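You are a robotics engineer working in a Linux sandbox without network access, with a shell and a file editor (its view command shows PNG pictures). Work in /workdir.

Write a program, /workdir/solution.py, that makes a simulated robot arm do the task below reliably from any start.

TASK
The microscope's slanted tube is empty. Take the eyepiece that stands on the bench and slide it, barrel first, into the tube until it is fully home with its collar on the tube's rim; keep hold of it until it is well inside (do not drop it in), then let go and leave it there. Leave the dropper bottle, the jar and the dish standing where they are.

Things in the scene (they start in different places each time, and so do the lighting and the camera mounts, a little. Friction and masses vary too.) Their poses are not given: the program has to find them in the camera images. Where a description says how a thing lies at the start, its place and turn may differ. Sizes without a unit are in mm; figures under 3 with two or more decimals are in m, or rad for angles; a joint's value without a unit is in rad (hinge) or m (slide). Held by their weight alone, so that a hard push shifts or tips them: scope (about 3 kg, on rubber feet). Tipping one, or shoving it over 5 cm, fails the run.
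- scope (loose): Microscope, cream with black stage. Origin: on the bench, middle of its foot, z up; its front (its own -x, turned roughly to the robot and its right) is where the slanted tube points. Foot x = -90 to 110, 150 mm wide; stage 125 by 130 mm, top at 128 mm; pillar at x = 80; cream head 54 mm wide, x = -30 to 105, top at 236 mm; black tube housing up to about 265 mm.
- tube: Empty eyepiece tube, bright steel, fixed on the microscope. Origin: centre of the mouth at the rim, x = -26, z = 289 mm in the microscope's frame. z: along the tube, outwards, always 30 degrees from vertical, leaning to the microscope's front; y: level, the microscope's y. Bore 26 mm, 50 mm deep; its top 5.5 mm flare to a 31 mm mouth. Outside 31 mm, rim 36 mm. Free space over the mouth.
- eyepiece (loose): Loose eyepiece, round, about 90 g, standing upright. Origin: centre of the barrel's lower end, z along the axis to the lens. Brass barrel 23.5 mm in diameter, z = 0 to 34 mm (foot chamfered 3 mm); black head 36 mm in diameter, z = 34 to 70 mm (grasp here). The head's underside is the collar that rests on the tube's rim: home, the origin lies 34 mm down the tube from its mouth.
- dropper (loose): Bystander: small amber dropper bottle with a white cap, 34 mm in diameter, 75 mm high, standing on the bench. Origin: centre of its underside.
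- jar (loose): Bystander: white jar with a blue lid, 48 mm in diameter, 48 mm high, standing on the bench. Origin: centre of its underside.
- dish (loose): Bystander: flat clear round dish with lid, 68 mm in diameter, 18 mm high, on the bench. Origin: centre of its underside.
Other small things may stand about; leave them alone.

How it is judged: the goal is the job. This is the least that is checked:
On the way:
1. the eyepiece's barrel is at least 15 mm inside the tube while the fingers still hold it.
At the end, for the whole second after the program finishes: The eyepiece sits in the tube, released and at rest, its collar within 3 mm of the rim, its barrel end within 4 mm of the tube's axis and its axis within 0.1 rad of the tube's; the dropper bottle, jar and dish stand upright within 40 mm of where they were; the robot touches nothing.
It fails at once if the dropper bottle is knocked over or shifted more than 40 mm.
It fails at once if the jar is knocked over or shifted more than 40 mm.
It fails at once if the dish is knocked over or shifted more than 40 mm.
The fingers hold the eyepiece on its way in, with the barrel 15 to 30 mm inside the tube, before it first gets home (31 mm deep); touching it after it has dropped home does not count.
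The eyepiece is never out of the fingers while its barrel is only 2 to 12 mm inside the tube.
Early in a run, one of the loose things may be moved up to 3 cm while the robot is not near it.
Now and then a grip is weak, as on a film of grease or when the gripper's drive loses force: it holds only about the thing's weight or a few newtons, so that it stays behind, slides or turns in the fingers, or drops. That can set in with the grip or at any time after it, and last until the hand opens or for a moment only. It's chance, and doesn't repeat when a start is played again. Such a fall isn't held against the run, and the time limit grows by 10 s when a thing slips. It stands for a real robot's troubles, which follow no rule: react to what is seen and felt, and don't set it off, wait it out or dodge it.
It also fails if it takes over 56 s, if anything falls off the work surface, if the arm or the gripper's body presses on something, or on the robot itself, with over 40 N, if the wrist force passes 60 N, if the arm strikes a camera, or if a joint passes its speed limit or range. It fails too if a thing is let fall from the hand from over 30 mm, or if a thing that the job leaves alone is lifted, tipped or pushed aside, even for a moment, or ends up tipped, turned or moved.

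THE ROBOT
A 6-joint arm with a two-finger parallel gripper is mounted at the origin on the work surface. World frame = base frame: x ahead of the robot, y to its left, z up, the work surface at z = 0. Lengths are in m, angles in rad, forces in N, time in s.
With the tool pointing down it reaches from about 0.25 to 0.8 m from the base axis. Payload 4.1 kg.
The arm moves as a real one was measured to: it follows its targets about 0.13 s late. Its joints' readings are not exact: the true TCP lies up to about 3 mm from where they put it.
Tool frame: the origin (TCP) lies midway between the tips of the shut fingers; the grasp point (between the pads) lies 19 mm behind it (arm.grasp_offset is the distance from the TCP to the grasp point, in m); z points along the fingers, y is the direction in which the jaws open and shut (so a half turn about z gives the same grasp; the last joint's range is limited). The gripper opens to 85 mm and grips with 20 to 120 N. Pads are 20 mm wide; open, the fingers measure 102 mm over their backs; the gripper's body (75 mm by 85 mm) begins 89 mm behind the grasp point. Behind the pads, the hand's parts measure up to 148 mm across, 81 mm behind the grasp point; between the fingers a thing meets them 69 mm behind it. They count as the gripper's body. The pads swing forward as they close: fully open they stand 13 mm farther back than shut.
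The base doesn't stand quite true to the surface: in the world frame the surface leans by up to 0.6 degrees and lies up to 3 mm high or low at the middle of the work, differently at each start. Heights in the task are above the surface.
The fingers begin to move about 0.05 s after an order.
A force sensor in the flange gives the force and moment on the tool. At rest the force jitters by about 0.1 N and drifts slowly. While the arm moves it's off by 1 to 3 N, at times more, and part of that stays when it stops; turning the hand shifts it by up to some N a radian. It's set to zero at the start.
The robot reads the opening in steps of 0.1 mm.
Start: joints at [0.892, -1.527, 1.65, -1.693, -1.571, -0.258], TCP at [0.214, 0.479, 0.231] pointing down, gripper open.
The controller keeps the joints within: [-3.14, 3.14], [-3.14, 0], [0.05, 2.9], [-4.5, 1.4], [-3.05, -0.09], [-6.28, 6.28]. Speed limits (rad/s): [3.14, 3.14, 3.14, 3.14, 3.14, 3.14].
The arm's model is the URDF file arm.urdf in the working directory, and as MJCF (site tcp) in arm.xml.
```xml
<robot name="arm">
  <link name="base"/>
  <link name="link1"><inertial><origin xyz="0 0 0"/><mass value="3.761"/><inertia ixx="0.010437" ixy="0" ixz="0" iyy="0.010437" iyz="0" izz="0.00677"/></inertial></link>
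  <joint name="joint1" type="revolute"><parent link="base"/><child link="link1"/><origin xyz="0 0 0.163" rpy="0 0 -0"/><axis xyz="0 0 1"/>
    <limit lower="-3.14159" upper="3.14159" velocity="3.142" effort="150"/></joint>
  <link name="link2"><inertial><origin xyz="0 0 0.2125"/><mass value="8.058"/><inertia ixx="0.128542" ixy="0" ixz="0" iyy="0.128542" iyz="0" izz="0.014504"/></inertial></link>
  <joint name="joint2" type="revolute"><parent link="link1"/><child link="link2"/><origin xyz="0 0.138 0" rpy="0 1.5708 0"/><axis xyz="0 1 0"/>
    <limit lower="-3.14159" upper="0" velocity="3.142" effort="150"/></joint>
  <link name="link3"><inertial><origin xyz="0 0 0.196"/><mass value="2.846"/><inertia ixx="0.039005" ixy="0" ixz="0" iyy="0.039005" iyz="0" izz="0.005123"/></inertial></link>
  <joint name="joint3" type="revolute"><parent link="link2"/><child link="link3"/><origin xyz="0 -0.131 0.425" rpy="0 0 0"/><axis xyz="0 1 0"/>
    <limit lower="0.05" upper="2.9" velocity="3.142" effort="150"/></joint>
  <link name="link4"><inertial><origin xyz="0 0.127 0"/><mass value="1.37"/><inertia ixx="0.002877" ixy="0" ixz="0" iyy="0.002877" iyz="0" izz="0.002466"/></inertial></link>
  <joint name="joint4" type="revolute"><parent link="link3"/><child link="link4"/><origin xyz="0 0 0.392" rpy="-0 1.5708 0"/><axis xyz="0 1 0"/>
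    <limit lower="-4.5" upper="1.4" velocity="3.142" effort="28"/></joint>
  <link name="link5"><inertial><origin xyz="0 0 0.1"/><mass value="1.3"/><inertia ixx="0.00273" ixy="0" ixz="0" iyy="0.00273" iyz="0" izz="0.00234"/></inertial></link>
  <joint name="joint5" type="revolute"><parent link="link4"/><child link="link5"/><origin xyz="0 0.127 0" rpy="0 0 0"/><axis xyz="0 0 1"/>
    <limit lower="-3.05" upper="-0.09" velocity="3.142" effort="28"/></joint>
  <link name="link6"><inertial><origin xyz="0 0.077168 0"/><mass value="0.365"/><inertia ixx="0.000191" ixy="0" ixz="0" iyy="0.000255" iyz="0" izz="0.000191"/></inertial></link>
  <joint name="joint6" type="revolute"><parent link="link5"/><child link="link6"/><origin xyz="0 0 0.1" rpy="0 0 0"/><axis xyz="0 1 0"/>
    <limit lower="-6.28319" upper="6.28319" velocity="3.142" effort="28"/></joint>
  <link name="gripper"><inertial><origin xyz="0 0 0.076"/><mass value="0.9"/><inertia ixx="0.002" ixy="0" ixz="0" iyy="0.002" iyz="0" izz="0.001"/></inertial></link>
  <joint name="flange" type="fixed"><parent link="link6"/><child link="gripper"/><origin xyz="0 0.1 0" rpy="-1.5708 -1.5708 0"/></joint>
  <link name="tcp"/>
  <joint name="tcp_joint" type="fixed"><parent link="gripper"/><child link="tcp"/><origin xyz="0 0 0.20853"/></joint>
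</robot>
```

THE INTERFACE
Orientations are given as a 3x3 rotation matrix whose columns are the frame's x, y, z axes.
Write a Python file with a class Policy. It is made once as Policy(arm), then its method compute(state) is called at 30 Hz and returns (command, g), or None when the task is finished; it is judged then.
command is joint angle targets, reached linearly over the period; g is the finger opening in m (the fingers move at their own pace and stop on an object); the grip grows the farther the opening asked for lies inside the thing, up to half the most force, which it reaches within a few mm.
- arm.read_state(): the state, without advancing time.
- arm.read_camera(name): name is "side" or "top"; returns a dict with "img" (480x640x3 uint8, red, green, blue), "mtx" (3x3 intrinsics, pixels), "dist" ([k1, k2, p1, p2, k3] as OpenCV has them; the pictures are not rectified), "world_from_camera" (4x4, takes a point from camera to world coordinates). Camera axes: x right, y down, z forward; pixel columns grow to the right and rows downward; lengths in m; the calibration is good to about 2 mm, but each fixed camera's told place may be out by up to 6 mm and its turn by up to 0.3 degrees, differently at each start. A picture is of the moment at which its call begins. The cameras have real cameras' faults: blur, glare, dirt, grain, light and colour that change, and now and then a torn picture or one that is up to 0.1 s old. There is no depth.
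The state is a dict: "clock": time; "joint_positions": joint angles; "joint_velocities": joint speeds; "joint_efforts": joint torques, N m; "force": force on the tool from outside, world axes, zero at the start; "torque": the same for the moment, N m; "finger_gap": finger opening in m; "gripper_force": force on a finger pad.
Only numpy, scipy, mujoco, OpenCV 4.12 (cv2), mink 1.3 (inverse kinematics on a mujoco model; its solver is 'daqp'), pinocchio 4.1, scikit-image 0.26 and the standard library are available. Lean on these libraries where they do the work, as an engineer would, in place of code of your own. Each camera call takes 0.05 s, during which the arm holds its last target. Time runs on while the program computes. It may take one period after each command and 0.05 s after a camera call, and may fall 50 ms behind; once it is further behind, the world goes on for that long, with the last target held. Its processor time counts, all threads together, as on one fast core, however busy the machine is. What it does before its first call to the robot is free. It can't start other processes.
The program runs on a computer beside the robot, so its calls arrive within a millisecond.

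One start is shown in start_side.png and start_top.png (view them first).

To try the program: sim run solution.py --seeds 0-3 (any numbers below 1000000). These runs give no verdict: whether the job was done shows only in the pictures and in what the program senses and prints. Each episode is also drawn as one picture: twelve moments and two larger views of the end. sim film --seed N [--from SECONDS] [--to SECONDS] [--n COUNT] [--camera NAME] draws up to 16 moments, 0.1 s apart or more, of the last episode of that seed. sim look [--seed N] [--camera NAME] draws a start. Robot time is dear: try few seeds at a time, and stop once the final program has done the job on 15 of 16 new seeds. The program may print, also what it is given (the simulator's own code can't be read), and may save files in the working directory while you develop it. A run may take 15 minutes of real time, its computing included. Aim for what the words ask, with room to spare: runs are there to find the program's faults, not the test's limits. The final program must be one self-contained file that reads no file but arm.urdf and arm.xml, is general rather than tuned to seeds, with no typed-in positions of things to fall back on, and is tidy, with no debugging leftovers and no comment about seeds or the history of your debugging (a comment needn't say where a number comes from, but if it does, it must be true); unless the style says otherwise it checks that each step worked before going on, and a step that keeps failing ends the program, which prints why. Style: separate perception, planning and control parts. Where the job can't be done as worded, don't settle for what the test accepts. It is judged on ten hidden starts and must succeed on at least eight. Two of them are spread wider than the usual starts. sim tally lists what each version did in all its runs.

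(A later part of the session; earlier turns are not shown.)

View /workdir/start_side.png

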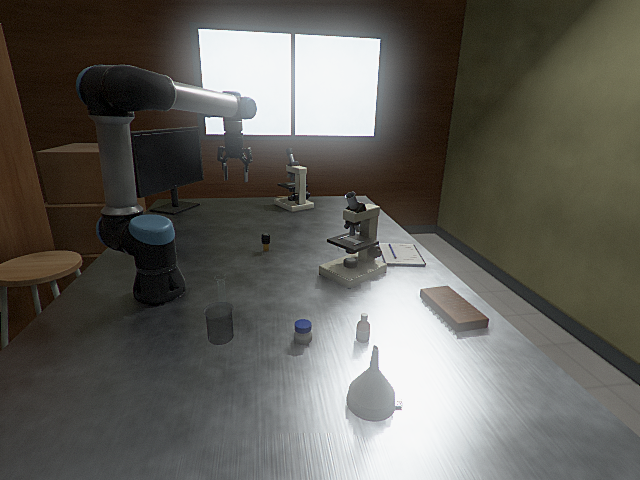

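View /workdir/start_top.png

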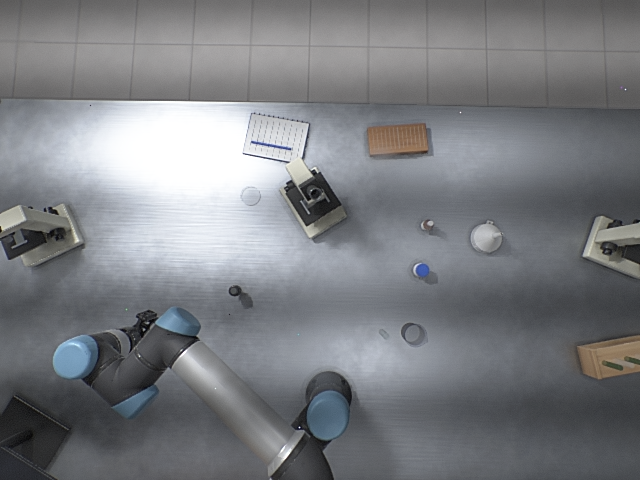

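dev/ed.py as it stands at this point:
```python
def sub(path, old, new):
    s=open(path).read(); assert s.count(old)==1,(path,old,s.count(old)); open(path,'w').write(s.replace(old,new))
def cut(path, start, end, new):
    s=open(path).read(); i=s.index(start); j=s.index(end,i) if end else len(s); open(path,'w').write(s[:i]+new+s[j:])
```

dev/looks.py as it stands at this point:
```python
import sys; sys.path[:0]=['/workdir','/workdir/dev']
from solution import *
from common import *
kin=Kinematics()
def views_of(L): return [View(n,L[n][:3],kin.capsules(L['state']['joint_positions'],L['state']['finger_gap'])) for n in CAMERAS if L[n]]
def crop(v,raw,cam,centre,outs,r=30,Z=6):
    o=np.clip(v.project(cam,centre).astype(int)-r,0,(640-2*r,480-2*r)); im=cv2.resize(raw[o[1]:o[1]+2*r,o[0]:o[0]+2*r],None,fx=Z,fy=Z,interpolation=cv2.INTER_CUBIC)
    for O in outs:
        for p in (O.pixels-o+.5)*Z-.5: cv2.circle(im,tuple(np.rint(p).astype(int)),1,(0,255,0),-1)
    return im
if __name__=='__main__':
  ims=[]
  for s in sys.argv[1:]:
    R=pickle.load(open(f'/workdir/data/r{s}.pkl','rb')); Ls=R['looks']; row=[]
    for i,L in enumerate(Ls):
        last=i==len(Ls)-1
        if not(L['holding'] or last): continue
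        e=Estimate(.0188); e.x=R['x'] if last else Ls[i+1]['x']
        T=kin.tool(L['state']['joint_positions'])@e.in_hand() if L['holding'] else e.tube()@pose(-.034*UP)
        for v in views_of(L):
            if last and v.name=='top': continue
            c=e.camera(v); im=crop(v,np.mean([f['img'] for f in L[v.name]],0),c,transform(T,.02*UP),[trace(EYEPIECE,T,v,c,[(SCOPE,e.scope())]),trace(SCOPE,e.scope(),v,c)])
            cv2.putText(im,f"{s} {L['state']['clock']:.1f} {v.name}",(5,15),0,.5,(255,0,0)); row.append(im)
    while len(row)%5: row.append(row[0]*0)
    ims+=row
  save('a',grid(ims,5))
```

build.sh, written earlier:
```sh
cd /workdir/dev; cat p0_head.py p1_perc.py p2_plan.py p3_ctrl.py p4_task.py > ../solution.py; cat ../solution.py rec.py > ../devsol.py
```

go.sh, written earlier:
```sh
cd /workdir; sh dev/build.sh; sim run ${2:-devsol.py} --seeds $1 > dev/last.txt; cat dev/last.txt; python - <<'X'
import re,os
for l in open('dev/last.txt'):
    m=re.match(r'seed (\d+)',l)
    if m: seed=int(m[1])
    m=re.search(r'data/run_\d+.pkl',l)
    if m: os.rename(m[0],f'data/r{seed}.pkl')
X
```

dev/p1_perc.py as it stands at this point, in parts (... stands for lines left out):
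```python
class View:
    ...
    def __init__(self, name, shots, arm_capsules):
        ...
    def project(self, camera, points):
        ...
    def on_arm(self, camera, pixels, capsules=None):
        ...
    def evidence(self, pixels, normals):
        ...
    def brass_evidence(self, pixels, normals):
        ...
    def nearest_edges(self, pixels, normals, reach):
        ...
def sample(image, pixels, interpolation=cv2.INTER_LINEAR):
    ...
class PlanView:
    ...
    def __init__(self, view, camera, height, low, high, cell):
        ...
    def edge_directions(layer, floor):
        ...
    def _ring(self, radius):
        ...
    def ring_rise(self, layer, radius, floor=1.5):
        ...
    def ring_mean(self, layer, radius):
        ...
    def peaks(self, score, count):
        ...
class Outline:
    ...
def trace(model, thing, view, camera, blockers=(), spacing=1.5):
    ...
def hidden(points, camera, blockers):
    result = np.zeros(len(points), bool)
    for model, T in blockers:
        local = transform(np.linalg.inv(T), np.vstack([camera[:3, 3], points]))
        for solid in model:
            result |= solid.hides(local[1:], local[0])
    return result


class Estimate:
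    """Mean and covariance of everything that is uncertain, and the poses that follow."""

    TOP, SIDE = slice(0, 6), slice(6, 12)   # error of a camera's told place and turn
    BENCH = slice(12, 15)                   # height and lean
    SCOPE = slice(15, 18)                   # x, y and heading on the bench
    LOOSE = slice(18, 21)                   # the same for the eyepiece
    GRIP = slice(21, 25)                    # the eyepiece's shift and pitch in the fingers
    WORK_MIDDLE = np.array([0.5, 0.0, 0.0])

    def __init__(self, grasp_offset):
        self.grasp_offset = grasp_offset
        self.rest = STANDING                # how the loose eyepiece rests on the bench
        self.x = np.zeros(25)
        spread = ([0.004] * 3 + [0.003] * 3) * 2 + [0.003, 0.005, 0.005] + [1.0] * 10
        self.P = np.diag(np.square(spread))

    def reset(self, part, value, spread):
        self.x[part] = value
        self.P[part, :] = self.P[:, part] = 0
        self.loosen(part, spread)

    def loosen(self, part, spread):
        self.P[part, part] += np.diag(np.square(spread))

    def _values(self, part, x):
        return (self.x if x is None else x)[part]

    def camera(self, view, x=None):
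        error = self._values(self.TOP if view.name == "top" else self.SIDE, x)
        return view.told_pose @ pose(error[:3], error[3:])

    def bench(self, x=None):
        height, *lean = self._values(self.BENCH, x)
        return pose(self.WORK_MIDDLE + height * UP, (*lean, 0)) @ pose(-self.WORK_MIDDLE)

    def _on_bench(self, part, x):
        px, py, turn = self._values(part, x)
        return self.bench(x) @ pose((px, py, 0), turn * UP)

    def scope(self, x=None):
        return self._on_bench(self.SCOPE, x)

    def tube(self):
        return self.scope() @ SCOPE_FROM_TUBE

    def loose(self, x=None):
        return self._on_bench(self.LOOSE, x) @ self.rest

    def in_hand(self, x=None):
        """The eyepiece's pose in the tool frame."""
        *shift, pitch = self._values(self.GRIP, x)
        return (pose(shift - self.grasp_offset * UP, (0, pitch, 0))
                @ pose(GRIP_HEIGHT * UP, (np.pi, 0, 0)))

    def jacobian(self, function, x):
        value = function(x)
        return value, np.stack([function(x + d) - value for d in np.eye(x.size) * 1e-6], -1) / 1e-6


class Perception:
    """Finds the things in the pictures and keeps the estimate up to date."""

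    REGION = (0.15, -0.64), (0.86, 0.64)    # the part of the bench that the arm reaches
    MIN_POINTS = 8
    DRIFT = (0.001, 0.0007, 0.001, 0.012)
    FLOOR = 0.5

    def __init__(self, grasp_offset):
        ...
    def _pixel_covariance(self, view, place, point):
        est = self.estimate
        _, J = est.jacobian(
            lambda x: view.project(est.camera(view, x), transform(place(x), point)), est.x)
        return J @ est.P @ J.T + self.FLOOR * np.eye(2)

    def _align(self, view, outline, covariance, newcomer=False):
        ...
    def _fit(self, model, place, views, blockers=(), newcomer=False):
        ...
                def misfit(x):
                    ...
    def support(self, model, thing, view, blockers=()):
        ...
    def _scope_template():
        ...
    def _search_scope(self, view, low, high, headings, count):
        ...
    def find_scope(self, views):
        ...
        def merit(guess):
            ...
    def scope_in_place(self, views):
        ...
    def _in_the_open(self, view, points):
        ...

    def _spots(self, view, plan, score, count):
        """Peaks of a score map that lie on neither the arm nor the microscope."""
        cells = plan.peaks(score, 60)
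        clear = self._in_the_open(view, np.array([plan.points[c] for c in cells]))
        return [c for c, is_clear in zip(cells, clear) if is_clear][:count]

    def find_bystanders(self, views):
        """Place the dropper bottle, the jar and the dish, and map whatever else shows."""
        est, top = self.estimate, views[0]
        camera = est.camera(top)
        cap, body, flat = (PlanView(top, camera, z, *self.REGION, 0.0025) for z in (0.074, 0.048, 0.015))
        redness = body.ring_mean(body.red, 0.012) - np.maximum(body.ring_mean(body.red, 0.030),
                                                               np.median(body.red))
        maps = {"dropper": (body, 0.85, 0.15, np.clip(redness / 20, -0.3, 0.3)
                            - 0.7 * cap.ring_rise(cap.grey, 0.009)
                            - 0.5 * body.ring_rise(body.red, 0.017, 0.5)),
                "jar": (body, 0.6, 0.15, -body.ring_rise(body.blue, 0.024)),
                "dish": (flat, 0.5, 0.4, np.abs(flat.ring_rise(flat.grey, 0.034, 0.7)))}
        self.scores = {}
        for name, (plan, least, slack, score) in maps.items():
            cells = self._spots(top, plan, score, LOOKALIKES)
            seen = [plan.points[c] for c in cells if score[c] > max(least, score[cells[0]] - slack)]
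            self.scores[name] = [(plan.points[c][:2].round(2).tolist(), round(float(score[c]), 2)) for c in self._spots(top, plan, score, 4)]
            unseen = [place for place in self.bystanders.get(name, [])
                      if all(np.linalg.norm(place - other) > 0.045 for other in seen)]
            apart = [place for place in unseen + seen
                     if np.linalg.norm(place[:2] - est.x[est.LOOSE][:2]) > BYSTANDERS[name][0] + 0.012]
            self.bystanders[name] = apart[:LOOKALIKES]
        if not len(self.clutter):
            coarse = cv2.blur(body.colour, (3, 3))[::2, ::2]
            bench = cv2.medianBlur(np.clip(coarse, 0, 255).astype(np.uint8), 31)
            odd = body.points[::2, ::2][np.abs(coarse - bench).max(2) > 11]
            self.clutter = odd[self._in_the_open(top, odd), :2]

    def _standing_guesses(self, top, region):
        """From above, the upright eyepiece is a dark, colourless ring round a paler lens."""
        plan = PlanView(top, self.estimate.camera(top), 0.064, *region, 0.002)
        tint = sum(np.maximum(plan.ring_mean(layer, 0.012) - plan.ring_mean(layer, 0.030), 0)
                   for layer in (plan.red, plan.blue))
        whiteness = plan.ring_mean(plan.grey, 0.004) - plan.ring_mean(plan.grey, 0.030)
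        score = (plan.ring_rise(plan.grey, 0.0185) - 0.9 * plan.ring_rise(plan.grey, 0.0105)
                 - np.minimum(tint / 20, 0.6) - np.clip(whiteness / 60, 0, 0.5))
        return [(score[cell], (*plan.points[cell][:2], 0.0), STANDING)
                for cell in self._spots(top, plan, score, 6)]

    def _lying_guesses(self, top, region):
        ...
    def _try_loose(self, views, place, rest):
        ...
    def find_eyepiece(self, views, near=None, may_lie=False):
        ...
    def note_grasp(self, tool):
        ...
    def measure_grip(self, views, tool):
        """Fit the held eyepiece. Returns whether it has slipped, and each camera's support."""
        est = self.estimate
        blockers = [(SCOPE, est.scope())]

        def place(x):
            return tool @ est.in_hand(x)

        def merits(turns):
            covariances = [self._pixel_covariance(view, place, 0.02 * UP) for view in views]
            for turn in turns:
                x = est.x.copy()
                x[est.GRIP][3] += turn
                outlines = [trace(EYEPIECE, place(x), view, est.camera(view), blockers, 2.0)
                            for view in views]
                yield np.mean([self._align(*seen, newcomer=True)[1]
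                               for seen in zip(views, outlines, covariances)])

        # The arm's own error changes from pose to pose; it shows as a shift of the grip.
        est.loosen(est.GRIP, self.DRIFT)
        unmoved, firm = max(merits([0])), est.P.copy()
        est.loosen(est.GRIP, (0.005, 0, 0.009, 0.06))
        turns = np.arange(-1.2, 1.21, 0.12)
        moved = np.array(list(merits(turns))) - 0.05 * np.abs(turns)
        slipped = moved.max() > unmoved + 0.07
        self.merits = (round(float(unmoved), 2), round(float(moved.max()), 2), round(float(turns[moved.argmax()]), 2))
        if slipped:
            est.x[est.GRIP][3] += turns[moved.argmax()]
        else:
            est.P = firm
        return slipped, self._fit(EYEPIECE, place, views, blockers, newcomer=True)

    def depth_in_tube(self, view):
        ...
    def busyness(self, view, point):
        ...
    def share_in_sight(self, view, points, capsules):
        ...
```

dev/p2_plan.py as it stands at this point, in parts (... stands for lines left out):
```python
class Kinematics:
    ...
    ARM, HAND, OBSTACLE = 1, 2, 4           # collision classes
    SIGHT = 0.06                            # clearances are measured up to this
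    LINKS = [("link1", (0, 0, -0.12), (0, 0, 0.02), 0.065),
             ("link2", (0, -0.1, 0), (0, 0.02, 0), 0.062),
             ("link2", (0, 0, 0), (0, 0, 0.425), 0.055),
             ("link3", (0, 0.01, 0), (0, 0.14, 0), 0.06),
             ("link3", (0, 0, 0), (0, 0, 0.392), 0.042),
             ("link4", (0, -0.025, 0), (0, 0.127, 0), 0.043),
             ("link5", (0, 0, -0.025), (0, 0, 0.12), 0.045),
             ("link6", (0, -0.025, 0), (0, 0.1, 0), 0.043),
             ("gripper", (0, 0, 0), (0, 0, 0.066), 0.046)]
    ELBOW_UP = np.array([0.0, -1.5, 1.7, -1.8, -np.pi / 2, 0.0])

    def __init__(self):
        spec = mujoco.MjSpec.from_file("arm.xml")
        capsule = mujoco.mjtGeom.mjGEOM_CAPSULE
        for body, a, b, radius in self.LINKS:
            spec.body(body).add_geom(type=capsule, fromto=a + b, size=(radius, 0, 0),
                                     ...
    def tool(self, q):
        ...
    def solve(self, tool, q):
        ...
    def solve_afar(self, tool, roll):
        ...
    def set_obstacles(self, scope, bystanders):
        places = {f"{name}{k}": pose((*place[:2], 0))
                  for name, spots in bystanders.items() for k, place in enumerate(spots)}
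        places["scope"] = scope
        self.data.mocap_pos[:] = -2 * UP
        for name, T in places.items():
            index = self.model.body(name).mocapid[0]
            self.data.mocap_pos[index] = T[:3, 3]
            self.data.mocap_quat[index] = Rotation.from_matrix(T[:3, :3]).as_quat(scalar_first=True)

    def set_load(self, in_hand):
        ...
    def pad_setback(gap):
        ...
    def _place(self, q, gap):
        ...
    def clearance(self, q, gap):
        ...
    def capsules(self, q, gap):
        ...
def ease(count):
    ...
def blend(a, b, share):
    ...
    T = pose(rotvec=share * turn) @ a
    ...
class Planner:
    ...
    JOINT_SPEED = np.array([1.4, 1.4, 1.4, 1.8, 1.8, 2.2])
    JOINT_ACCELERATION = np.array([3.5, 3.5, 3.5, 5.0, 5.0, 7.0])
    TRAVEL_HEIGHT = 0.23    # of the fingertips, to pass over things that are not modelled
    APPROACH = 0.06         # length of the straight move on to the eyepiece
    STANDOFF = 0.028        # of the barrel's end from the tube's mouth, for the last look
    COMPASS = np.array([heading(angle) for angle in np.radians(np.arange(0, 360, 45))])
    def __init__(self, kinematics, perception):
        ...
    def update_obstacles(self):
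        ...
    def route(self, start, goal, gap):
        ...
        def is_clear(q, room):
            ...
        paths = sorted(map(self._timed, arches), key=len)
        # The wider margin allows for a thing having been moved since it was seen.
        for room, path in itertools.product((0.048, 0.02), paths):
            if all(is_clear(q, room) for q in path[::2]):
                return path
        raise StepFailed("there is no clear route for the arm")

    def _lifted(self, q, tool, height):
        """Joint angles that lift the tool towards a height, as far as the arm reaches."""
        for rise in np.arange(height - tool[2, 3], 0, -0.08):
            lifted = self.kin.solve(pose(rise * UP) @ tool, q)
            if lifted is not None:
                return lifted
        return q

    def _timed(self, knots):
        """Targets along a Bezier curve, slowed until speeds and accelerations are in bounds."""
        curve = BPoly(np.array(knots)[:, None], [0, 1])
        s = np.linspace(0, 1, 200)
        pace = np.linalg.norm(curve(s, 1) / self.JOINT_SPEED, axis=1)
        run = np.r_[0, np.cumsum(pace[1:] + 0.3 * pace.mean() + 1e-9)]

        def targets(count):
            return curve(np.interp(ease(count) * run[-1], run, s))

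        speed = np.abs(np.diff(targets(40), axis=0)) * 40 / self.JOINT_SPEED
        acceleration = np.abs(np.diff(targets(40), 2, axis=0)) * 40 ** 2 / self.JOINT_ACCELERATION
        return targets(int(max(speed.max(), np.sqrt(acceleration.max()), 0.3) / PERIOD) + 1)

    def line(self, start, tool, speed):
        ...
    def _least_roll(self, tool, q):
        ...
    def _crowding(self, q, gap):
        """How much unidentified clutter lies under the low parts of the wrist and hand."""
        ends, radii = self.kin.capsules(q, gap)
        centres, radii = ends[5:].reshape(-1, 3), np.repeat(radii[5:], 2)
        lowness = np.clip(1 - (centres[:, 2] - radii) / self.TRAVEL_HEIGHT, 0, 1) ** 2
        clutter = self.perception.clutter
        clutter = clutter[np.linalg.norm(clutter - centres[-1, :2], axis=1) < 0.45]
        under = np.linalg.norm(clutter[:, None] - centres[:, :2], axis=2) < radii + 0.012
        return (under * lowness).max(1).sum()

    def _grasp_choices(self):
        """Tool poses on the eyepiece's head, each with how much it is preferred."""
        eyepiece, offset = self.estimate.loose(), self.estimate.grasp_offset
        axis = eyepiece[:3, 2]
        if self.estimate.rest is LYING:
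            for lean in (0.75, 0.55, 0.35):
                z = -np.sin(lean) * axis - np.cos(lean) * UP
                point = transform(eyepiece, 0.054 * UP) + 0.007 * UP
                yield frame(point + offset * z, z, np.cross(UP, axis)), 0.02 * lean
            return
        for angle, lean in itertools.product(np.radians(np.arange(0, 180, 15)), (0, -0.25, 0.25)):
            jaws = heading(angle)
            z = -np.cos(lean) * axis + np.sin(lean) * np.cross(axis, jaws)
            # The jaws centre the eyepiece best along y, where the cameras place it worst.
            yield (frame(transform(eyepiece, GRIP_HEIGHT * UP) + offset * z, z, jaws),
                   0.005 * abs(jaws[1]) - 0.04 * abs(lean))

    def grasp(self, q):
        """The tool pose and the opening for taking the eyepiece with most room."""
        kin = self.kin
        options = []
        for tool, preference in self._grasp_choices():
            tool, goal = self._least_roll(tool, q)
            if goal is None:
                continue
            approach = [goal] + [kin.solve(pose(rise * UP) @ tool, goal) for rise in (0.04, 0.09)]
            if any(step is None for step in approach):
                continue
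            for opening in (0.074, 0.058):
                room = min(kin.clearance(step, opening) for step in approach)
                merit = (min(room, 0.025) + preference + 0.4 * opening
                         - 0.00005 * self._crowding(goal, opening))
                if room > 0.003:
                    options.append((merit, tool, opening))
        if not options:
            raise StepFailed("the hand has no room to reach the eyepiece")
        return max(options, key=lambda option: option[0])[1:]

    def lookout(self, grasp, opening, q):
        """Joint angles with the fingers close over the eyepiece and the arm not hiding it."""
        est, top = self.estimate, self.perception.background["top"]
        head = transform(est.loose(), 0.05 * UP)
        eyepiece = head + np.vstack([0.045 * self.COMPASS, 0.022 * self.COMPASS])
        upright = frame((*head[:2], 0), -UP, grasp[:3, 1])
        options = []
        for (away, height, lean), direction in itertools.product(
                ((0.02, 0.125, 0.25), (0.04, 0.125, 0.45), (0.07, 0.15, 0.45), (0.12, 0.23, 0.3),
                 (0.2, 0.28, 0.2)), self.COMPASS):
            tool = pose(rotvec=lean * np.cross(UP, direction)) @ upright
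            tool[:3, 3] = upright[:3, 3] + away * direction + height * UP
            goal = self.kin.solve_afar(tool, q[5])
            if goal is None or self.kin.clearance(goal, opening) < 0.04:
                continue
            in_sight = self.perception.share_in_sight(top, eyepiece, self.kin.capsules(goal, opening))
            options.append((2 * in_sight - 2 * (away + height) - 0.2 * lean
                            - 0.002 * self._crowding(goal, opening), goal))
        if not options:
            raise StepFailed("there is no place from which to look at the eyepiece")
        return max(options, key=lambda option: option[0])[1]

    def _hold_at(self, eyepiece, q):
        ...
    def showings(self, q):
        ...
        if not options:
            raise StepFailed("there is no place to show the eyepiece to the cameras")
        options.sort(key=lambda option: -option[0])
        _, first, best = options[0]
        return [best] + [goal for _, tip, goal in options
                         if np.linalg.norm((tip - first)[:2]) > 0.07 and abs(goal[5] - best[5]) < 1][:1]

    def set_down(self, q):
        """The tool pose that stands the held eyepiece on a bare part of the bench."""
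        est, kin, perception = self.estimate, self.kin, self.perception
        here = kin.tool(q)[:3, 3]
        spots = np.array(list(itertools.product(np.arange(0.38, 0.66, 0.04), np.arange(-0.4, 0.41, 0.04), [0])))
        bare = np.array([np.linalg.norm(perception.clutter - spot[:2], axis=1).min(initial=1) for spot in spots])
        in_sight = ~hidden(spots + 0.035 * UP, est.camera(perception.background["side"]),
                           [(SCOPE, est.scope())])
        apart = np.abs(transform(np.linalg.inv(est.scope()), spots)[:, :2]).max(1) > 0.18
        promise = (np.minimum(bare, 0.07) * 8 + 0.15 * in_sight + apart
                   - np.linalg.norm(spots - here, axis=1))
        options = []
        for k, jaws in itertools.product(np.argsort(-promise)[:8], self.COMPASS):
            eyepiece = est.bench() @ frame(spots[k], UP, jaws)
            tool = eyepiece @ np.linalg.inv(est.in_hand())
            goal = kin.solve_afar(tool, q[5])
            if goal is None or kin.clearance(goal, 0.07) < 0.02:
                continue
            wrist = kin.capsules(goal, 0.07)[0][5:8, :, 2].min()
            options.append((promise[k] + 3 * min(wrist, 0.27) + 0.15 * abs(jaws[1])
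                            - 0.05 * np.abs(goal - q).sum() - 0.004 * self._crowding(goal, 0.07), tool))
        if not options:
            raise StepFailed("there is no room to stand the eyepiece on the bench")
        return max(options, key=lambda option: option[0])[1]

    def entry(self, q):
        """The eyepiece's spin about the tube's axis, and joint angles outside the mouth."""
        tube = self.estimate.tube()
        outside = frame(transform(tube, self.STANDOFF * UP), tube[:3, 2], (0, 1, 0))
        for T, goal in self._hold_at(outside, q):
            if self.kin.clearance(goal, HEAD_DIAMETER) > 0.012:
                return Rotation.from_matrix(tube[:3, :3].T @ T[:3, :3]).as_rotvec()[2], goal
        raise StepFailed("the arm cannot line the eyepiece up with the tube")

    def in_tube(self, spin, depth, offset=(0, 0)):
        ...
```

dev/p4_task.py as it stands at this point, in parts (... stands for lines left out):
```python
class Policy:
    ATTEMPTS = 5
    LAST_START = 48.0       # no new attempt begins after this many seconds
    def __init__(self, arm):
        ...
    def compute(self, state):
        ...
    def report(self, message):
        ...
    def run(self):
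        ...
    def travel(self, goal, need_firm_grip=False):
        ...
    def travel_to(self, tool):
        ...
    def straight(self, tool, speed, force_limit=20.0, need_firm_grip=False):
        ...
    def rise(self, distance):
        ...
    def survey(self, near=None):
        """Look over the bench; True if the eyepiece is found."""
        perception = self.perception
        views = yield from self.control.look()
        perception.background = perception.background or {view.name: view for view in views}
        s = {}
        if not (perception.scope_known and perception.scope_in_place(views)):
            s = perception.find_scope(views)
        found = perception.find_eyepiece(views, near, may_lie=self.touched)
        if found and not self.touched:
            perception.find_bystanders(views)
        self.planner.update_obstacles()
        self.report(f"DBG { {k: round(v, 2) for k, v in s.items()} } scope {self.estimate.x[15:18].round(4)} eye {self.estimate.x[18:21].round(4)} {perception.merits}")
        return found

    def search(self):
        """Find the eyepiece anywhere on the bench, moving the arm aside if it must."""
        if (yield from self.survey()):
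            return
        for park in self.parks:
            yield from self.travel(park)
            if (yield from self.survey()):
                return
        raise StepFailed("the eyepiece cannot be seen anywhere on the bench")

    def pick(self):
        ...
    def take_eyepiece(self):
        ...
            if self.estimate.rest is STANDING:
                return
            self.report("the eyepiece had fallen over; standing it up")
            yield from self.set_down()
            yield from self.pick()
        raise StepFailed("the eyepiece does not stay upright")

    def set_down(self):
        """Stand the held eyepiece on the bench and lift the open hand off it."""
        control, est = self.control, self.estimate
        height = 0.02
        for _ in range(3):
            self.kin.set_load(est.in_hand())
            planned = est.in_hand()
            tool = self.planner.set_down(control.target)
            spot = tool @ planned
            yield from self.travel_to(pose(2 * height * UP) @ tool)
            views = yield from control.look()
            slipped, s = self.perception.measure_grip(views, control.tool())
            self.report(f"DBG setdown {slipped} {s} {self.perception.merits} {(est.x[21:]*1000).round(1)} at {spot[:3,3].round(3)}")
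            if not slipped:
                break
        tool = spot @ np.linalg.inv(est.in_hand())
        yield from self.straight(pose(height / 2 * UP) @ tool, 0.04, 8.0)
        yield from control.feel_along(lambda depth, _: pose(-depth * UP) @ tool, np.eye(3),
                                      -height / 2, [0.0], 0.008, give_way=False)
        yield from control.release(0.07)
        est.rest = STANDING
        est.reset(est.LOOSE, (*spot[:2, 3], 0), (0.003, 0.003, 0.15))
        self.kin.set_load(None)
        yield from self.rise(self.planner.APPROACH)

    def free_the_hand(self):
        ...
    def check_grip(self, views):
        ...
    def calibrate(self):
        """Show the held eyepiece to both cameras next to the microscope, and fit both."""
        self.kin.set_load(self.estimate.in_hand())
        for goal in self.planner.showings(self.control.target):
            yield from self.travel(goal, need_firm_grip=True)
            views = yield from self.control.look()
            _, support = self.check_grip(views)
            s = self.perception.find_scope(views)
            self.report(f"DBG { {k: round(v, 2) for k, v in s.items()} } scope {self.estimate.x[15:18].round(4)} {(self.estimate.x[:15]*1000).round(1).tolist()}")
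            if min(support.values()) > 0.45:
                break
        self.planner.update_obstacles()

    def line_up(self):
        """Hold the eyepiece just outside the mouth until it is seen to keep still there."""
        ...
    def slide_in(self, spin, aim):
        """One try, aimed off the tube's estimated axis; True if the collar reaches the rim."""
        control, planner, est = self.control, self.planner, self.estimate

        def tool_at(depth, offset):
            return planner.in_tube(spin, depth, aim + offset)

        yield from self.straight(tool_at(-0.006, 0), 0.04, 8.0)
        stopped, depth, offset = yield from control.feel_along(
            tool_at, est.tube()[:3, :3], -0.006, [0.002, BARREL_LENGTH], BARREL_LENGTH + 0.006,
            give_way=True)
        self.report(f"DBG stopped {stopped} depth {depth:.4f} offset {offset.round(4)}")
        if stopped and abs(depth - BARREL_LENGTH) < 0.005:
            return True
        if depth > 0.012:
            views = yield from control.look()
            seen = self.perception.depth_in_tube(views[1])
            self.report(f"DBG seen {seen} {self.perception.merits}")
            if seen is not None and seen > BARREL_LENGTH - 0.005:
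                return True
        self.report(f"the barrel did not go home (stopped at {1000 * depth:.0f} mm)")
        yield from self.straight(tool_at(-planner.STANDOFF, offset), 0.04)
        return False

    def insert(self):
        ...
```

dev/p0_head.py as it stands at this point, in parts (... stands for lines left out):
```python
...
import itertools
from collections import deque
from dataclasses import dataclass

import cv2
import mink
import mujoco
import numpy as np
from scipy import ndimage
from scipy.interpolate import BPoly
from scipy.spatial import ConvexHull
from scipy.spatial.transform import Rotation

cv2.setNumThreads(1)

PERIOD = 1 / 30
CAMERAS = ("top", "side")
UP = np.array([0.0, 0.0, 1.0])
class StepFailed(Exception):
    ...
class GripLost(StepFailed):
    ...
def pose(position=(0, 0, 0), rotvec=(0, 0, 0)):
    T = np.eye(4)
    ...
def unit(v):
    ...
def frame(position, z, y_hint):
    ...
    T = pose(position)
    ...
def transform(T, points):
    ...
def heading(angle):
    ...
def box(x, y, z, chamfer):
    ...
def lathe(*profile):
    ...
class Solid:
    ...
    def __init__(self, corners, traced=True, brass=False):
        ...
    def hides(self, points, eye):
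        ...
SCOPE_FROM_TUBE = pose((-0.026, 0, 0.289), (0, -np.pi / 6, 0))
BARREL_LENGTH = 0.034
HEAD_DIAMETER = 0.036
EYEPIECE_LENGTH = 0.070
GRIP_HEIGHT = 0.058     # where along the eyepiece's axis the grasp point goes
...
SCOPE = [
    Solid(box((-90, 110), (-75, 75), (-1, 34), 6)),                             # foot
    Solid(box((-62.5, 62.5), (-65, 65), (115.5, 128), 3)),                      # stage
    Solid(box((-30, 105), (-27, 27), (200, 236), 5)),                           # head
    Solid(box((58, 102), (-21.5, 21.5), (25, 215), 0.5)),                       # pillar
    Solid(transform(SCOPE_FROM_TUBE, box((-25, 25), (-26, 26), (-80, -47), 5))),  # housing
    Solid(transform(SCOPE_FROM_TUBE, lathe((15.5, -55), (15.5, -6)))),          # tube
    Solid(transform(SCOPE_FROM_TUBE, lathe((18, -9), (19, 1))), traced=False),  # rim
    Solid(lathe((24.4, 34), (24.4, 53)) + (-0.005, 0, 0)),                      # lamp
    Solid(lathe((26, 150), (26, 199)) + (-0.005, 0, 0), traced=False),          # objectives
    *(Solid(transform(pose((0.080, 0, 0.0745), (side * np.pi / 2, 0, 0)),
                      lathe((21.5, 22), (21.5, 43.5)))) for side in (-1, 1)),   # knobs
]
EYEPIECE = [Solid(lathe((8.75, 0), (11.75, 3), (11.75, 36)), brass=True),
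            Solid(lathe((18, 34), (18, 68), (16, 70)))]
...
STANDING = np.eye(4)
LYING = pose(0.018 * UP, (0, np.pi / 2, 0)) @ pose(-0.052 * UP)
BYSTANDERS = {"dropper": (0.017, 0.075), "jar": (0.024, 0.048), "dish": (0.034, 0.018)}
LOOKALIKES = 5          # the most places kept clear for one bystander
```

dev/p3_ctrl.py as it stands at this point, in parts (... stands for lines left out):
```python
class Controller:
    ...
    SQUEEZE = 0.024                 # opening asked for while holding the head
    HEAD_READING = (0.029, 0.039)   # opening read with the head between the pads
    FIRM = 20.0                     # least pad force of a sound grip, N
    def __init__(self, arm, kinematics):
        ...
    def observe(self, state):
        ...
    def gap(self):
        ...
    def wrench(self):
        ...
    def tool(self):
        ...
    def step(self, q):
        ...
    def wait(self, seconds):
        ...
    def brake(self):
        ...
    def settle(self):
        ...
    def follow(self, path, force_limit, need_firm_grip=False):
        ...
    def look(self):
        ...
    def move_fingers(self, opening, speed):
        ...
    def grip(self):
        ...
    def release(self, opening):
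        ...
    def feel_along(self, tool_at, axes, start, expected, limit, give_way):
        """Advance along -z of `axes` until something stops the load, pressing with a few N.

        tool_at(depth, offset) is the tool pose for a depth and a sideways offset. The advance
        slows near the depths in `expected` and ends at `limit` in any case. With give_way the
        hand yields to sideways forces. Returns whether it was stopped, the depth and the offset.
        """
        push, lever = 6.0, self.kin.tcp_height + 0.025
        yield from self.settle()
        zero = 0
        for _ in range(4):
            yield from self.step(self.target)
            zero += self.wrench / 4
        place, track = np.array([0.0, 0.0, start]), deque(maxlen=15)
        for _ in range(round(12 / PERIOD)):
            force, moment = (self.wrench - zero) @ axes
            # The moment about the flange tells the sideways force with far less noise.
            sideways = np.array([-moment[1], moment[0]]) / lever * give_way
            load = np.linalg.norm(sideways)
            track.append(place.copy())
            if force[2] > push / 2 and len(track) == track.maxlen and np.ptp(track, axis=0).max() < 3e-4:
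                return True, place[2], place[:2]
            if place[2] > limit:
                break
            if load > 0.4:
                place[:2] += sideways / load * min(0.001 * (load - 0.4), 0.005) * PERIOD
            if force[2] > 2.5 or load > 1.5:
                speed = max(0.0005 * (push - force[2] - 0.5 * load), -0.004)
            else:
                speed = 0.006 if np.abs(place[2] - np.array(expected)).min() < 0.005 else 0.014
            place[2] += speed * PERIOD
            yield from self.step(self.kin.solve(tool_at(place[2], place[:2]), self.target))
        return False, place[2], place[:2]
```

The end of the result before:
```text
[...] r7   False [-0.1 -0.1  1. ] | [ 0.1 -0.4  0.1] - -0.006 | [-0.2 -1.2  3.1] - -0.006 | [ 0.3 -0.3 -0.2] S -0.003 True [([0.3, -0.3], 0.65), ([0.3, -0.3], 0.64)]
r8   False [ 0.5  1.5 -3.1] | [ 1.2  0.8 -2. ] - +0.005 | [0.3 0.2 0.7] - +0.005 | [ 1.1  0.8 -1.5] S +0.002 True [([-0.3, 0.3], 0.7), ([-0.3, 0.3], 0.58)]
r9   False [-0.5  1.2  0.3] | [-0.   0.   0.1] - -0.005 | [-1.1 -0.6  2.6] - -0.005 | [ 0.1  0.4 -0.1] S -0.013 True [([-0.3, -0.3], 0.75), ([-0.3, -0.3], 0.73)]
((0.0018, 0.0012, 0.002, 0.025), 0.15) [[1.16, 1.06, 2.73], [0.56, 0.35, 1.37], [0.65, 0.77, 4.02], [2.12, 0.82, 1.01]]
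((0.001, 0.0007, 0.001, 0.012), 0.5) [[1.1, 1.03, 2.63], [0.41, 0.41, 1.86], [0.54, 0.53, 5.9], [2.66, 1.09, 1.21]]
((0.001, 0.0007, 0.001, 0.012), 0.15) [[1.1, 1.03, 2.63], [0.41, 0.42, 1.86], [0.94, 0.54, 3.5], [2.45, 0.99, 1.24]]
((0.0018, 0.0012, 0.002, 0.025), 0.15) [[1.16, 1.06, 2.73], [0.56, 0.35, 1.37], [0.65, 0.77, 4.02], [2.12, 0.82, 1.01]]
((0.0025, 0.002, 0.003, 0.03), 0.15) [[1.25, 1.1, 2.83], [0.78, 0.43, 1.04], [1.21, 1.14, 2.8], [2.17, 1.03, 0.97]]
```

```bash
cd /workdir/dev; python - <<'E'
from ed import *
p='p1_perc.py'
sub(p,'est.loosen(est.GRIP, self.DRIFT)','est.loosen(est.GRIP, (0.002, 0.0012, 0.003, 0.02))')
sub(p,'    DRIFT = (0.001, 0.0007, 0.001, 0.012)\n    FLOOR = 0.5\n','')
sub(p,'self.FLOOR * np.eye(2)','0.2 * np.eye(2)')
cut(p,'    def find_bystanders(','    def _standing_guesses','''    def find_bystanders(self, top):
        """Place the dropper bottle, the jar and the dish, or follow them if already placed."""
        est = self.estimate
        cap, body, flat = (PlanView(top, est.camera(top), z, *self.REGION, 0.0025)
                           for z in (0.074, 0.048, 0.015))
        redness = body.ring_mean(body.red, 0.012) - np.maximum(body.ring_mean(body.red, 0.030),
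                                                               np.median(body.red))
        dropper = (np.clip(redness / 20, -0.3, 0.3) - 0.7 * cap.ring_rise(cap.grey, 0.009)
                   - 0.5 * body.ring_rise(body.red, 0.017, 0.5))
        jar = -body.ring_rise(body.blue, 0.024)
        dish = np.abs(flat.ring_rise(flat.grey, 0.034, 0.7))
        for name, plan, score, least, slack in (("dropper", body, dropper, 0.85, 0.15),
                                                ("jar", body, jar, 0.6, 0.15),
                                                ("dish", flat, dish, 0.5, 0.4)):
            found = [(score[c], plan.points[c][:2]) for c in self._spots(top, plan, score, 12)]
            found = [(value, place) for value, place in found if value > least and
                     np.linalg.norm(place - est.x[est.LOOSE][:2]) > BYSTANDERS[name][0] + 0.015]
            if name in self.bystanders:
                self.bystanders[name] = [
                    next((new for _, new in found if np.linalg.norm(new - old) < 0.038), old)
                    for old in self.bystanders[name]]
            else:
                self.bystanders[name] = [place for value, place in found[:LOOKALIKES]
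                                         if value > found[0][0] - slack]

    def map_clutter(self, top):
        """Note every place that does not look like bare bench; shadows count too."""
        plan = PlanView(top, self.estimate.camera(top), 0.045, *self.REGION, 0.005)
        colour = cv2.GaussianBlur(plan.colour, (0, 0), 0.6)
        bench = cv2.medianBlur(np.clip(colour, 0, 255).astype(np.uint8), 31)
        odd = plan.points[np.abs(colour - bench).max(2) > 11]
        self.clutter = odd[self._in_the_open(top, odd), :2]

''')
p='p2_plan.py'
sub(p,'pose((*place[:2], 0))','pose((*place, 0))')
sub(p,'''                merit = (min(room, 0.025) + preference + 0.4 * opening
''','''                merit = (min(room, 0.02) + 0.4 * min(room, 0.045) + preference + 0.7 * opening
''')
sub(p,'''        upright = frame(''','''        neighbours = np.array([head] + [(*place, 0.05) for name in ("dropper", "jar")
                                        for place in self.perception.bystanders[name]
                                        if np.linalg.norm(place - head[:2]) < 0.13])
        upright = frame(''')
sub(p,'''            in_sight = self.perception.share_in_sight(top, eyepiece, self.kin.capsules(goal, opening))
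            options.append((2 * in_sight - 2 * (away + height) - 0.2 * lean
                            - 0.002 * self._crowding(goal, opening), goal))
''','''            capsules = self.kin.capsules(goal, opening)
            merit = (2 * self.perception.share_in_sight(top, eyepiece, capsules)
                     + 0.4 * self.perception.share_in_sight(top, neighbours, capsules)
                     - 2 * (away + height) - 0.2 * lean - 0.02 * np.abs(goal - q).sum()
                     - 0.002 * self._crowding(goal, opening))
            options.append((merit, goal))
''')
cut(p,'    def set_down(','    def entry(','''    def set_down(self, q):
        """The tool pose that stands the held eyepiece on a bare part of the bench."""
        est, kin, perception = self.estimate, self.kin, self.perception
        spots = np.array(list(itertools.product(np.arange(0.38, 0.66, 0.04),
                                                np.arange(-0.4, 0.41, 0.04), [0])))
        taken = np.vstack([np.repeat(place[None], 5, 0) for places in perception.bystanders.values()
                           for place in places] + [perception.clutter])
        bare = KDTree(taken).query(spots[:, :2], k=[5], distance_upper_bound=0.09)[0].ravel()
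        in_sight = ~hidden(spots + 0.035 * UP, est.camera(perception.background["side"]),
                           [(SCOPE, est.scope())])
        off_scope = np.abs(transform(np.linalg.inv(est.scope()), spots)[:, :2]).max(1) > 0.18
        promise = (8 * np.minimum(bare, 0.09) + 0.15 * in_sight + off_scope
                   - np.linalg.norm(spots - kin.tool(q)[:3, 3], axis=1))
        options = []
        for k, jaws in itertools.product(np.argsort(-promise)[:16], self.COMPASS):
            tool = est.bench() @ frame(spots[k], UP, jaws) @ np.linalg.inv(est.in_hand())
            goal = kin.solve_afar(tool, q[5])
            if goal is None or kin.clearance(goal, 0.07) < 0.02:
                continue
            wrist_height = kin.capsules(goal, 0.07)[0][kin.WRIST, :, 2].min()
            if wrist_height > 0.13:
                options.append((promise[k] + 8 * min(wrist_height, 0.25) + 0.15 * abs(jaws[1])
                                - 0.05 * np.abs(goal - q).sum() - 0.006 * self._crowding(goal, 0.07), tool))
        if not options:
            raise StepFailed("there is no room to stand the eyepiece on the bench")
        return max(options, key=lambda option: option[0])[1]

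''')
sub(p,'''    ELBOW_UP =''','''    WRIST = slice(5, 8)                     # which of the links these are
    ELBOW_UP =''')
sub(p,'''        centres, radii = ends[5:].reshape(-1, 3), np.repeat(radii[5:], 2)
''','''        first = self.kin.WRIST.start
        centres, radii = ends[first:].reshape(-1, 3), np.repeat(radii[first:], 2)
''')
sub(p,'0.02 * lean\n','0.04 * lean\n')
sub('p0_head.py','import ConvexHull','import ConvexHull, KDTree')
sub('p3_ctrl.py','.min() < 0.005 else','.min() < 0.0065 else')
p='p4_task.py'
sub(p,'''        if found and not self.touched:
            perception.find_bystanders(views)
''','''        if found and not self.touched:
            if not perception.bystanders:
                perception.map_clutter(views[0])
            perception.find_bystanders(views[0])
''')
sub(p,'for park in self.parks:','for park in sorted(self.parks, key=lambda q: abs(q[0] - self.control.target[0])):')
sub(p,'''        height = 0.02
''','''        hover = 0.025
''')
sub(p,'pose(2 * height * UP)','pose(hover * UP)')
cut(p,'        yield from self.straight(pose(height / 2','        yield from control.release(0.07)','''        yield from self.straight(pose(0.8 * hover * UP) @ tool, 0.03, 8.0)
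        yield from control.feel_along(lambda depth, _: pose(-depth * UP) @ tool, np.eye(3),
                                      -0.8 * hover, [0.0], 0.008, give_way=False)
''')
E
sh build.sh; cd ..; cat > dev/t5.py <<'E'
from looks import *
import time
rng=np.random.default_rng(int(sys.argv[1])); d=load(0); q=d['state']['joint_positions']; V=[View(n,d[n][:3],kin.capsules(q,.085)) for n in CAMERAS]
T=[];bad=0
for n in range(60):
    P=Perception(.0188); P.background={v.name:v for v in V}; pl=Planner(kin,P); e=P.estimate; kin.set_load(None)
    e.x[15:18]=rng.uniform((.42,-.2,-.2),(.76,.2,1.45)); Si=np.linalg.inv(e.scope())
    def free(p,m): l=transform(Si,(*p,0)); return np.hypot(max(abs(l[0]-.01)-.1,0),max(abs(l[1])-.075,0))>m
    while True:
        p=rng.uniform((.32,-.46),(.73,.46))
        if free(p,.04) and np.hypot(*p)<.8 and abs(p[1])>.08: break
    while True:
        b=p+heading(rng.uniform(0,7))[:2]*rng.uniform(.055,.14)
        if free(b,.03): break
    e.x[18:20]=p; P.bystanders={'dropper':[b],'jar':[],'dish':[]}; P.clutter=np.array([[.2,.2]]*6); pl.update_obstacles(); st='grasp'
    try:
        g,op=pl.grasp(q); st='look'; lo=pl.lookout(g,op,q); st='r0'; r=[pl.route(q,lo,.085)]; g,op=pl.grasp(lo); st='r1'; qu=kin.solve_afar(pose(.06*UP)@g,lo[5]); r.append(pl.route(lo,qu,op)); r.append(pl.line(qu,g,.06))
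        P.note_grasp(g); kin.set_load(e.in_hand()); st='show'; sh=pl.showings(qu)[0]; st='r2'; r.append(pl.route(qu,sh,.033)); st='entry'; sp,en=pl.entry(sh); st='r3'; r.append(pl.route(sh,en,.033))
        st='in'; r.append(pl.line(en,pl.in_tube(sp,.04),.1)); r.append(pl.line(r[-1][-1],pl.in_tube(sp,-.04),.1)); st='sd'; sd=pl.set_down(en); pl.route(en,kin.solve_afar(pose(.025*UP)@sd,en[5]),.033)
        A=np.vstack(r); vis=P.share_in_sight(V[0],transform(e.loose(),.05*UP)+.02*pl.COMPASS,kin.capsules(lo,op))
        low=min(kin.capsules(x,.04)[0][3:8,:,2][:,1].min() for x in np.vstack([r[0],r[3],r[4]])[::3])
        T.append([sum(map(len,r[:5]))/30,np.abs(np.diff(A,axis=0)).max()*30,vis,low,kin.tool(lo)[2,3],abs(e.x[24]),*A.min(0)[1:5],*A.max(0)[1:5],np.abs(A[:,5]).max()])
    except StepFailed as f: bad+=1; print(st,f,e.x[15:20].round(2),transform(Si,(*p,0)).round(3),(b-p).round(3))
np.set_printoptions(linewidth=200,suppress=True); T=np.array(T); print(bad,'\n',np.percentile(T,[0,10,50,90,100],axis=0).round(2))
E
for i in 1 2 3 4; do python dev/t5.py $i > dev/o$i.txt 2>&1 & done; wait; cat dev/o[1-4].txt
```

```text
r0 there is no clear route for the arm [ 0.61  0.02  0.62  0.66 -0.41] [-0.206 -0.383  0.   ] [-0.093  0.044]
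1 
 [[ 5.7   3.83  1.    0.27  0.12  0.   -2.44  0.36 -3.5  -2.02 -1.44  1.9  -1.69 -1.53  0.26]
 [ 6.52  3.89  1.    0.27  0.12  0.   -2.14  0.6  -3.35 -2.01 -1.35  2.22 -1.68 -1.27  0.47]
 [ 7.93  4.38  1.    0.32  0.13  0.   -2.03  1.04 -3.23 -1.61 -1.01  2.53 -1.26 -1.05  0.88]
 [ 8.95  5.23  1.    0.35  0.15  0.   -1.67  1.55 -2.73 -1.57 -0.7   2.65 -1.01 -0.63  1.39]
 [ 9.9   6.32  1.    0.39  0.15  0.25 -1.53  1.64 -2.69 -1.57 -0.55  2.71 -0.87 -0.57  2.37]]
r0 there is no clear route for the arm [ 0.63 -0.15 -0.17  0.66 -0.37] [ 0.071 -0.205  0.   ] [-0.097 -0.001]
1 
 [[ 6.13  3.83  1.    0.27  0.12  0.   -2.5   0.15 -3.5  -2.02 -1.53  2.12 -1.69 -1.45  0.37]
 [ 6.76  3.85  1.    0.27  0.12  0.   -2.09  0.49 -3.35 -1.98 -1.35  2.19 -1.55 -1.19  0.53]
 [ 7.87  4.45  1.    0.32  0.13  0.   -2.02  0.9  -3.16 -1.57 -1.04  2.52 -1.14 -0.94  0.82]
 [ 9.02  5.22  1.    0.35  0.15  0.   -1.67  1.51 -2.73 -1.57 -0.68  2.59 -1.   -0.62  1.4 ]
 [10.    6.2   1.    0.37  0.15  0.25 -1.53  1.65 -2.58 -1.57 -0.49  2.71 -0.85 -0.28  2.6 ]]
r0 there is no clear route for the arm [ 0.54 -0.11  0.68  0.7  -0.34] [-0.017 -0.288  0.   ] [-0.109  0.026]
1 
 [[ 6.07  3.83  1.    0.27  0.12  0.   -2.51  0.27 -3.49 -2.07 -1.53  2.06 -1.69 -1.57  0.29]
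 [ 6.53  3.87  1.    0.27  0.12  0.   -2.12  0.55 -3.35 -2.01 -1.44  2.18 -1.68 -1.33  0.5 ]
 [ 7.73  4.43  1.    0.32  0.13  0.   -2.02  1.07 -3.19 -1.69 -1.08  2.5  -1.25 -1.05  0.81]
 [ 9.05  5.55  1.    0.35  0.15  0.   -1.67  1.55 -2.72 -1.57 -0.74  2.59 -0.98 -0.62  1.42]
 [10.17  6.27  1.    0.4   0.15  0.25 -1.53  1.65 -2.66 -1.57 -0.49  2.71 -0.75 -0.57  4.14]]
r0 there is no clear route for the arm [ 0.68 -0.05  1.33  0.64 -0.4 ] [-0.351 -0.05   0.   ] [0.112 0.022]
r0 there is no clear route for the arm [ 0.59  0.17 -0.17  0.72 -0.31] [ 0.208 -0.45   0.   ] [ 0.074 -0.032]
entry the arm cannot line the eyepiece up with the tube [ 0.73 -0.2   1.37  0.57 -0.22] [-0.056  0.155  0.   ] [0.038 0.084]
3 
 [[ 5.63  3.84  1.    0.27  0.12  0.   -2.44  0.28 -3.5  -2.2  -1.53  1.95 -1.69 -1.57  0.26]
 [ 6.83  3.89  1.    0.3   0.12  0.   -2.17  0.52 -3.35 -2.02 -1.38  2.14 -1.69 -1.4   0.47]
 [ 7.87  4.18  1.    0.32  0.12  0.   -2.    0.98 -3.25 -1.76 -0.95  2.47 -1.25 -1.06  0.82]
 [ 8.93  5.61  1.    0.35  0.15  0.   -1.69  1.53 -2.74 -1.57 -0.64  2.58 -1.02 -0.62  1.33]
 [10.3   6.2   1.    0.4   0.15  0.25 -1.55  1.65 -2.71 -1.57 -0.56  2.71 -0.89 -0.57  2.39]]
```

```bash
cd /workdir/dev; python - <<'E'
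from ed import *
p='p2_plan.py'
cut(p,'    def _lifted','    def _timed','''    def _lifted(self, q, tool, height):
        """Joint angles that lift the tool to a height, drawn in towards the base if need be."""
        if height > tool[2, 3]:
            inwards = -unit(tool[:3, 3] * (1, 1, 0))
            for distance in (0, 0.05, 0.1, 0.17, 0.25):
                lifted = self.kin.solve(pose((height - tool[2, 3]) * UP + distance * inwards) @ tool, q)
                if lifted is not None and lifted[2] > self.LEAST_BEND:
                    return lifted
        return q

''')
sub(p,'''    COMPASS =''','''    LEAST_BEND = 0.45       # of the elbow, where there is a choice
    COMPASS =''')
sub(p,'''            if goal is None or self.kin.clearance(goal, opening) < 0.04:''','''            if goal is None or goal[2] < self.LEAST_BEND or self.kin.clearance(goal, opening) < 0.04:''')
p='p4_task.py'
sub(p,'''        self.planner.update_obstacles()

    def line_up''','''        self.planner.update_obstacles()
        if self.control.weak_for > 0.3:
            raise StepFailed("the grip has gone weak")

    def line_up''')
sub(p,'offset), 0.04)\n        return False','offset), 0.04, 30.0)\n        return False')
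E
sh build.sh; cd ..; for i in 1 2 3 4; do python dev/t5.py $i > dev/o$i.txt 2>&1 & done; wait; grep -hv '^ \[' dev/o[1-4].txt
cat > dev/inj_aim.py <<'E'
_B2=Policy
class Policy(_B2):
    def slide_in(s,spin,aim):
        k=int(abs(s.estimate.x[15])*1e3)%2
        side=s.estimate.camera(s.perception.background['side'])[:3,3]
        b=unit(transform(np.linalg.inv(s.estimate.tube()),side)[:2])
        err=b*0.0052 if s.estimate.x[16]<0.03 else -b*0.009
        print('INJECT aim',err.round(4))
        return (yield from super().slide_in(spin,aim+err))
E
cat > dev/inj_slide.py <<'E'
_B2=Policy
class Policy(_B2):
    t0=None
    def compute(s,st):
        r=super().compute(st)
        if r is None: return r
        T=s.control.tool()
        if s.t0 is None and s.control.holding and T[2,2]>-0.6: s.t0=st['clock']; print('INJECT slide',s.t0,T[:3,3].round(3))
        if s.t0 is not None and st['clock']<s.t0+(0.22 if s.estimate.x[16]<0.03 else 0.28): return r[0],0.0345
        return r
E
cat devsol.py dev/inj_aim.py > devaim.py; cat devsol.py dev/inj_slide.py > devslide.py; mkdir -p data/keep; cp data/r*.pkl data/keep/; sh dev/go.sh 4,12 devaim.py | grep -v "DBG {"; sh dev/go.sh 5,13 devslide.py | grep -v "DBG {"
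```

```text
0 
0 
0 
entry the arm cannot line the eyepiece up with the tube [ 0.73 -0.2   1.37  0.57 -0.22] [-0.056  0.155  0.   ] [0.038 0.084]
1 
seed 4: ran (24.62 s, 1.89 s of it while the program computed)
  peaks (forces smoothed over 0.04 s; joint_speed as a share of its limit): {'wrist_N': 8.46, 'joint_speed': 0.51}
  printed:
      8.7 s: DBG gripped 0.0325 58.9
     11.0 s: DBG grip False {'top': 0.61, 'side': 0.76} (0.61, 0.62, -0.0) [-0.7  0.8 -3.5  5.9]
     13.1 s: DBG grip False {'side': 0.34} (0.32, 0.33, -0.0) [ 0.3  1.  -2.3  9.6]
    INJECT aim [-0.002  -0.0048]
     21.4 s: DBG stopped True depth 0.0337 offset [0.0019 0.0039]
     23.0 s: DBG final 0.03211328387609729 [0.12, 0.16, 0.19, 0.19, 0.24, 0.24, 0.25, 0.27, 0.27, 0.26, 0.35, 0.44, 0.53, 0.57, 0.58, 0.57, 0.54, 0.41, 0.39, 0.4, 0.39, 0.41]
     23.0 s: done: the eyepiece is home in the tube
    data/run_1799220883395877711.pkl
seed 12: ran (34.39 s, 3.09 s of it while the program computed)
  peaks (forces smoothed over 0.04 s; joint_speed as a share of its limit): {'wrist_N': 9.0, 'joint_speed': 0.51}
  printed:
     10.3 s: DBG gripped 0.0325 59.1
     13.0 s: DBG grip False {'top': 0.66, 'side': 0.53} (0.59, 0.6, 0.12) [ 0.2 -1.  -4.6 42.1]
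     15.2 s: DBG grip False {'side': 0.72} (0.71, 0.72, -0.0) [ 0.2 -0.7 -1.4 29.7]
    INJECT aim [0.0038 0.0082]
     18.1 s: DBG stopped True depth 0.0005 offset [-0.0004  0.0002]
     18.1 s: the barrel did not go home (stopped at 0 mm)
     19.4 s: DBG grip False {'side': 0.74} (0.71, 0.7, -0.0) [ 0.2 -0.7 -0.8 21.3]
    INJECT aim [0.0038 0.0082]
     22.4 s: DBG stopped True depth 0.0011 offset [-0.0003  0.0002]
     22.4 s: the barrel did not go home (stopped at 1 mm)
     23.8 s: DBG grip False {'side': 0.73} (0.7, 0.71, -0.0) [ 0.3 -0.7 -0.7 16.1]
    INJECT aim [0.0038 0.0082]
     31.2 s: DBG stopped True depth 0.0350 offset [-0.0017 -0.0015]
     32.8 s: DBG final 0.03415730795152431 [0.19, 0.2, 0.25, 0.26, 0.25, 0.27, 0.28, 0.31, 0.35, 0.34, 0.38, 0.42, 0.48, 0.52, 0.55, 0.53, 0.56, 0.53, 0.48, 0.45, 0.35, 0.3]
     32.8 s: done: the eyepiece is home in the tube
    data/run_1799220895535113514.pkl
seed 4 drawn, picture: /workdir/pics/film_27_4.png
seed 12 drawn, picture: /workdir/pics/film_27_12.png
2 run
seed 5: ran (25.7 s, 2.83 s of it while the program computed)
  peaks (forces smoothed over 0.04 s; joint_speed as a share of its limit): {'wrist_N': 7.73, 'joint_speed': 0.44}
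  printed:
     10.7 s: DBG gripped 0.0321 59.8
    INJECT slide 12.875 [ 0.522 -0.231  0.272]
     13.5 s: DBG grip False {'top': 0.67, 'side': 0.78} (0.7, 0.7, -0.0) [ 0.   1.3 -0.2 12.5]
     15.7 s: DBG grip False {'side': 0.81} (0.8, 0.8, -0.0) [ 0.8  1.7  0.8 11.4]
     22.4 s: DBG stopped True depth 0.0359 offset [-0.0001  0.0001]
     24.1 s: DBG final 0.036275014528067515 [0.21, 0.2, 0.23, 0.23, 0.26, 0.26, 0.27, 0.3, 0.3, 0.35, 0.33, 0.38, 0.43, 0.5, 0.54, 0.57, 0.58, 0.59, 0.55, 0.5, 0.38, 0.32]
     24.1 s: done: the eyepiece is home in the tube
    data/run_1799220940678362833.pkl
seed 13: ran (23.24 s, 2.14 s of it while the program computed)
  peaks (forces smoothed over 0.04 s; joint_speed as a share of its limit): {'wrist_N': 9.63, 'joint_speed': 0.5}
  printed:
      8.9 s: DBG gripped 0.0322 59.1
    INJECT slide 10.6167 [ 0.502 -0.135  0.259]
     11.2 s: DBG grip False {'top': 0.61, 'side': 0.71} (0.65, 0.65, -0.0) [-1.7 -0.2  2.9 -5. ]
     13.3 s: DBG grip False {'side': 0.65} (0.67, 0.67, -0.0) [  0.2  -0.2   2.1 -13.7]
     20.0 s: DBG stopped True depth 0.0342 offset [-0.0002  0.0002]
     21.6 s: DBG final 0.03281536952011665 [0.15, 0.18, 0.21, 0.23, 0.24, 0.27, 0.26, 0.29, 0.3, 0.31, 0.38, 0.5, 0.6, 0.65, 0.68, 0.67, 0.63, 0.6, 0.55, 0.45, 0.47, 0.47]
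     21.6 s: done: the eyepiece is home in the tube
    data/run_1799220935477578313.pkl
seed 5 drawn, picture: /workdir/pics/film_29_5.png
seed 13 drawn, picture: /workdir/pics/film_29_13.png
2 run
```

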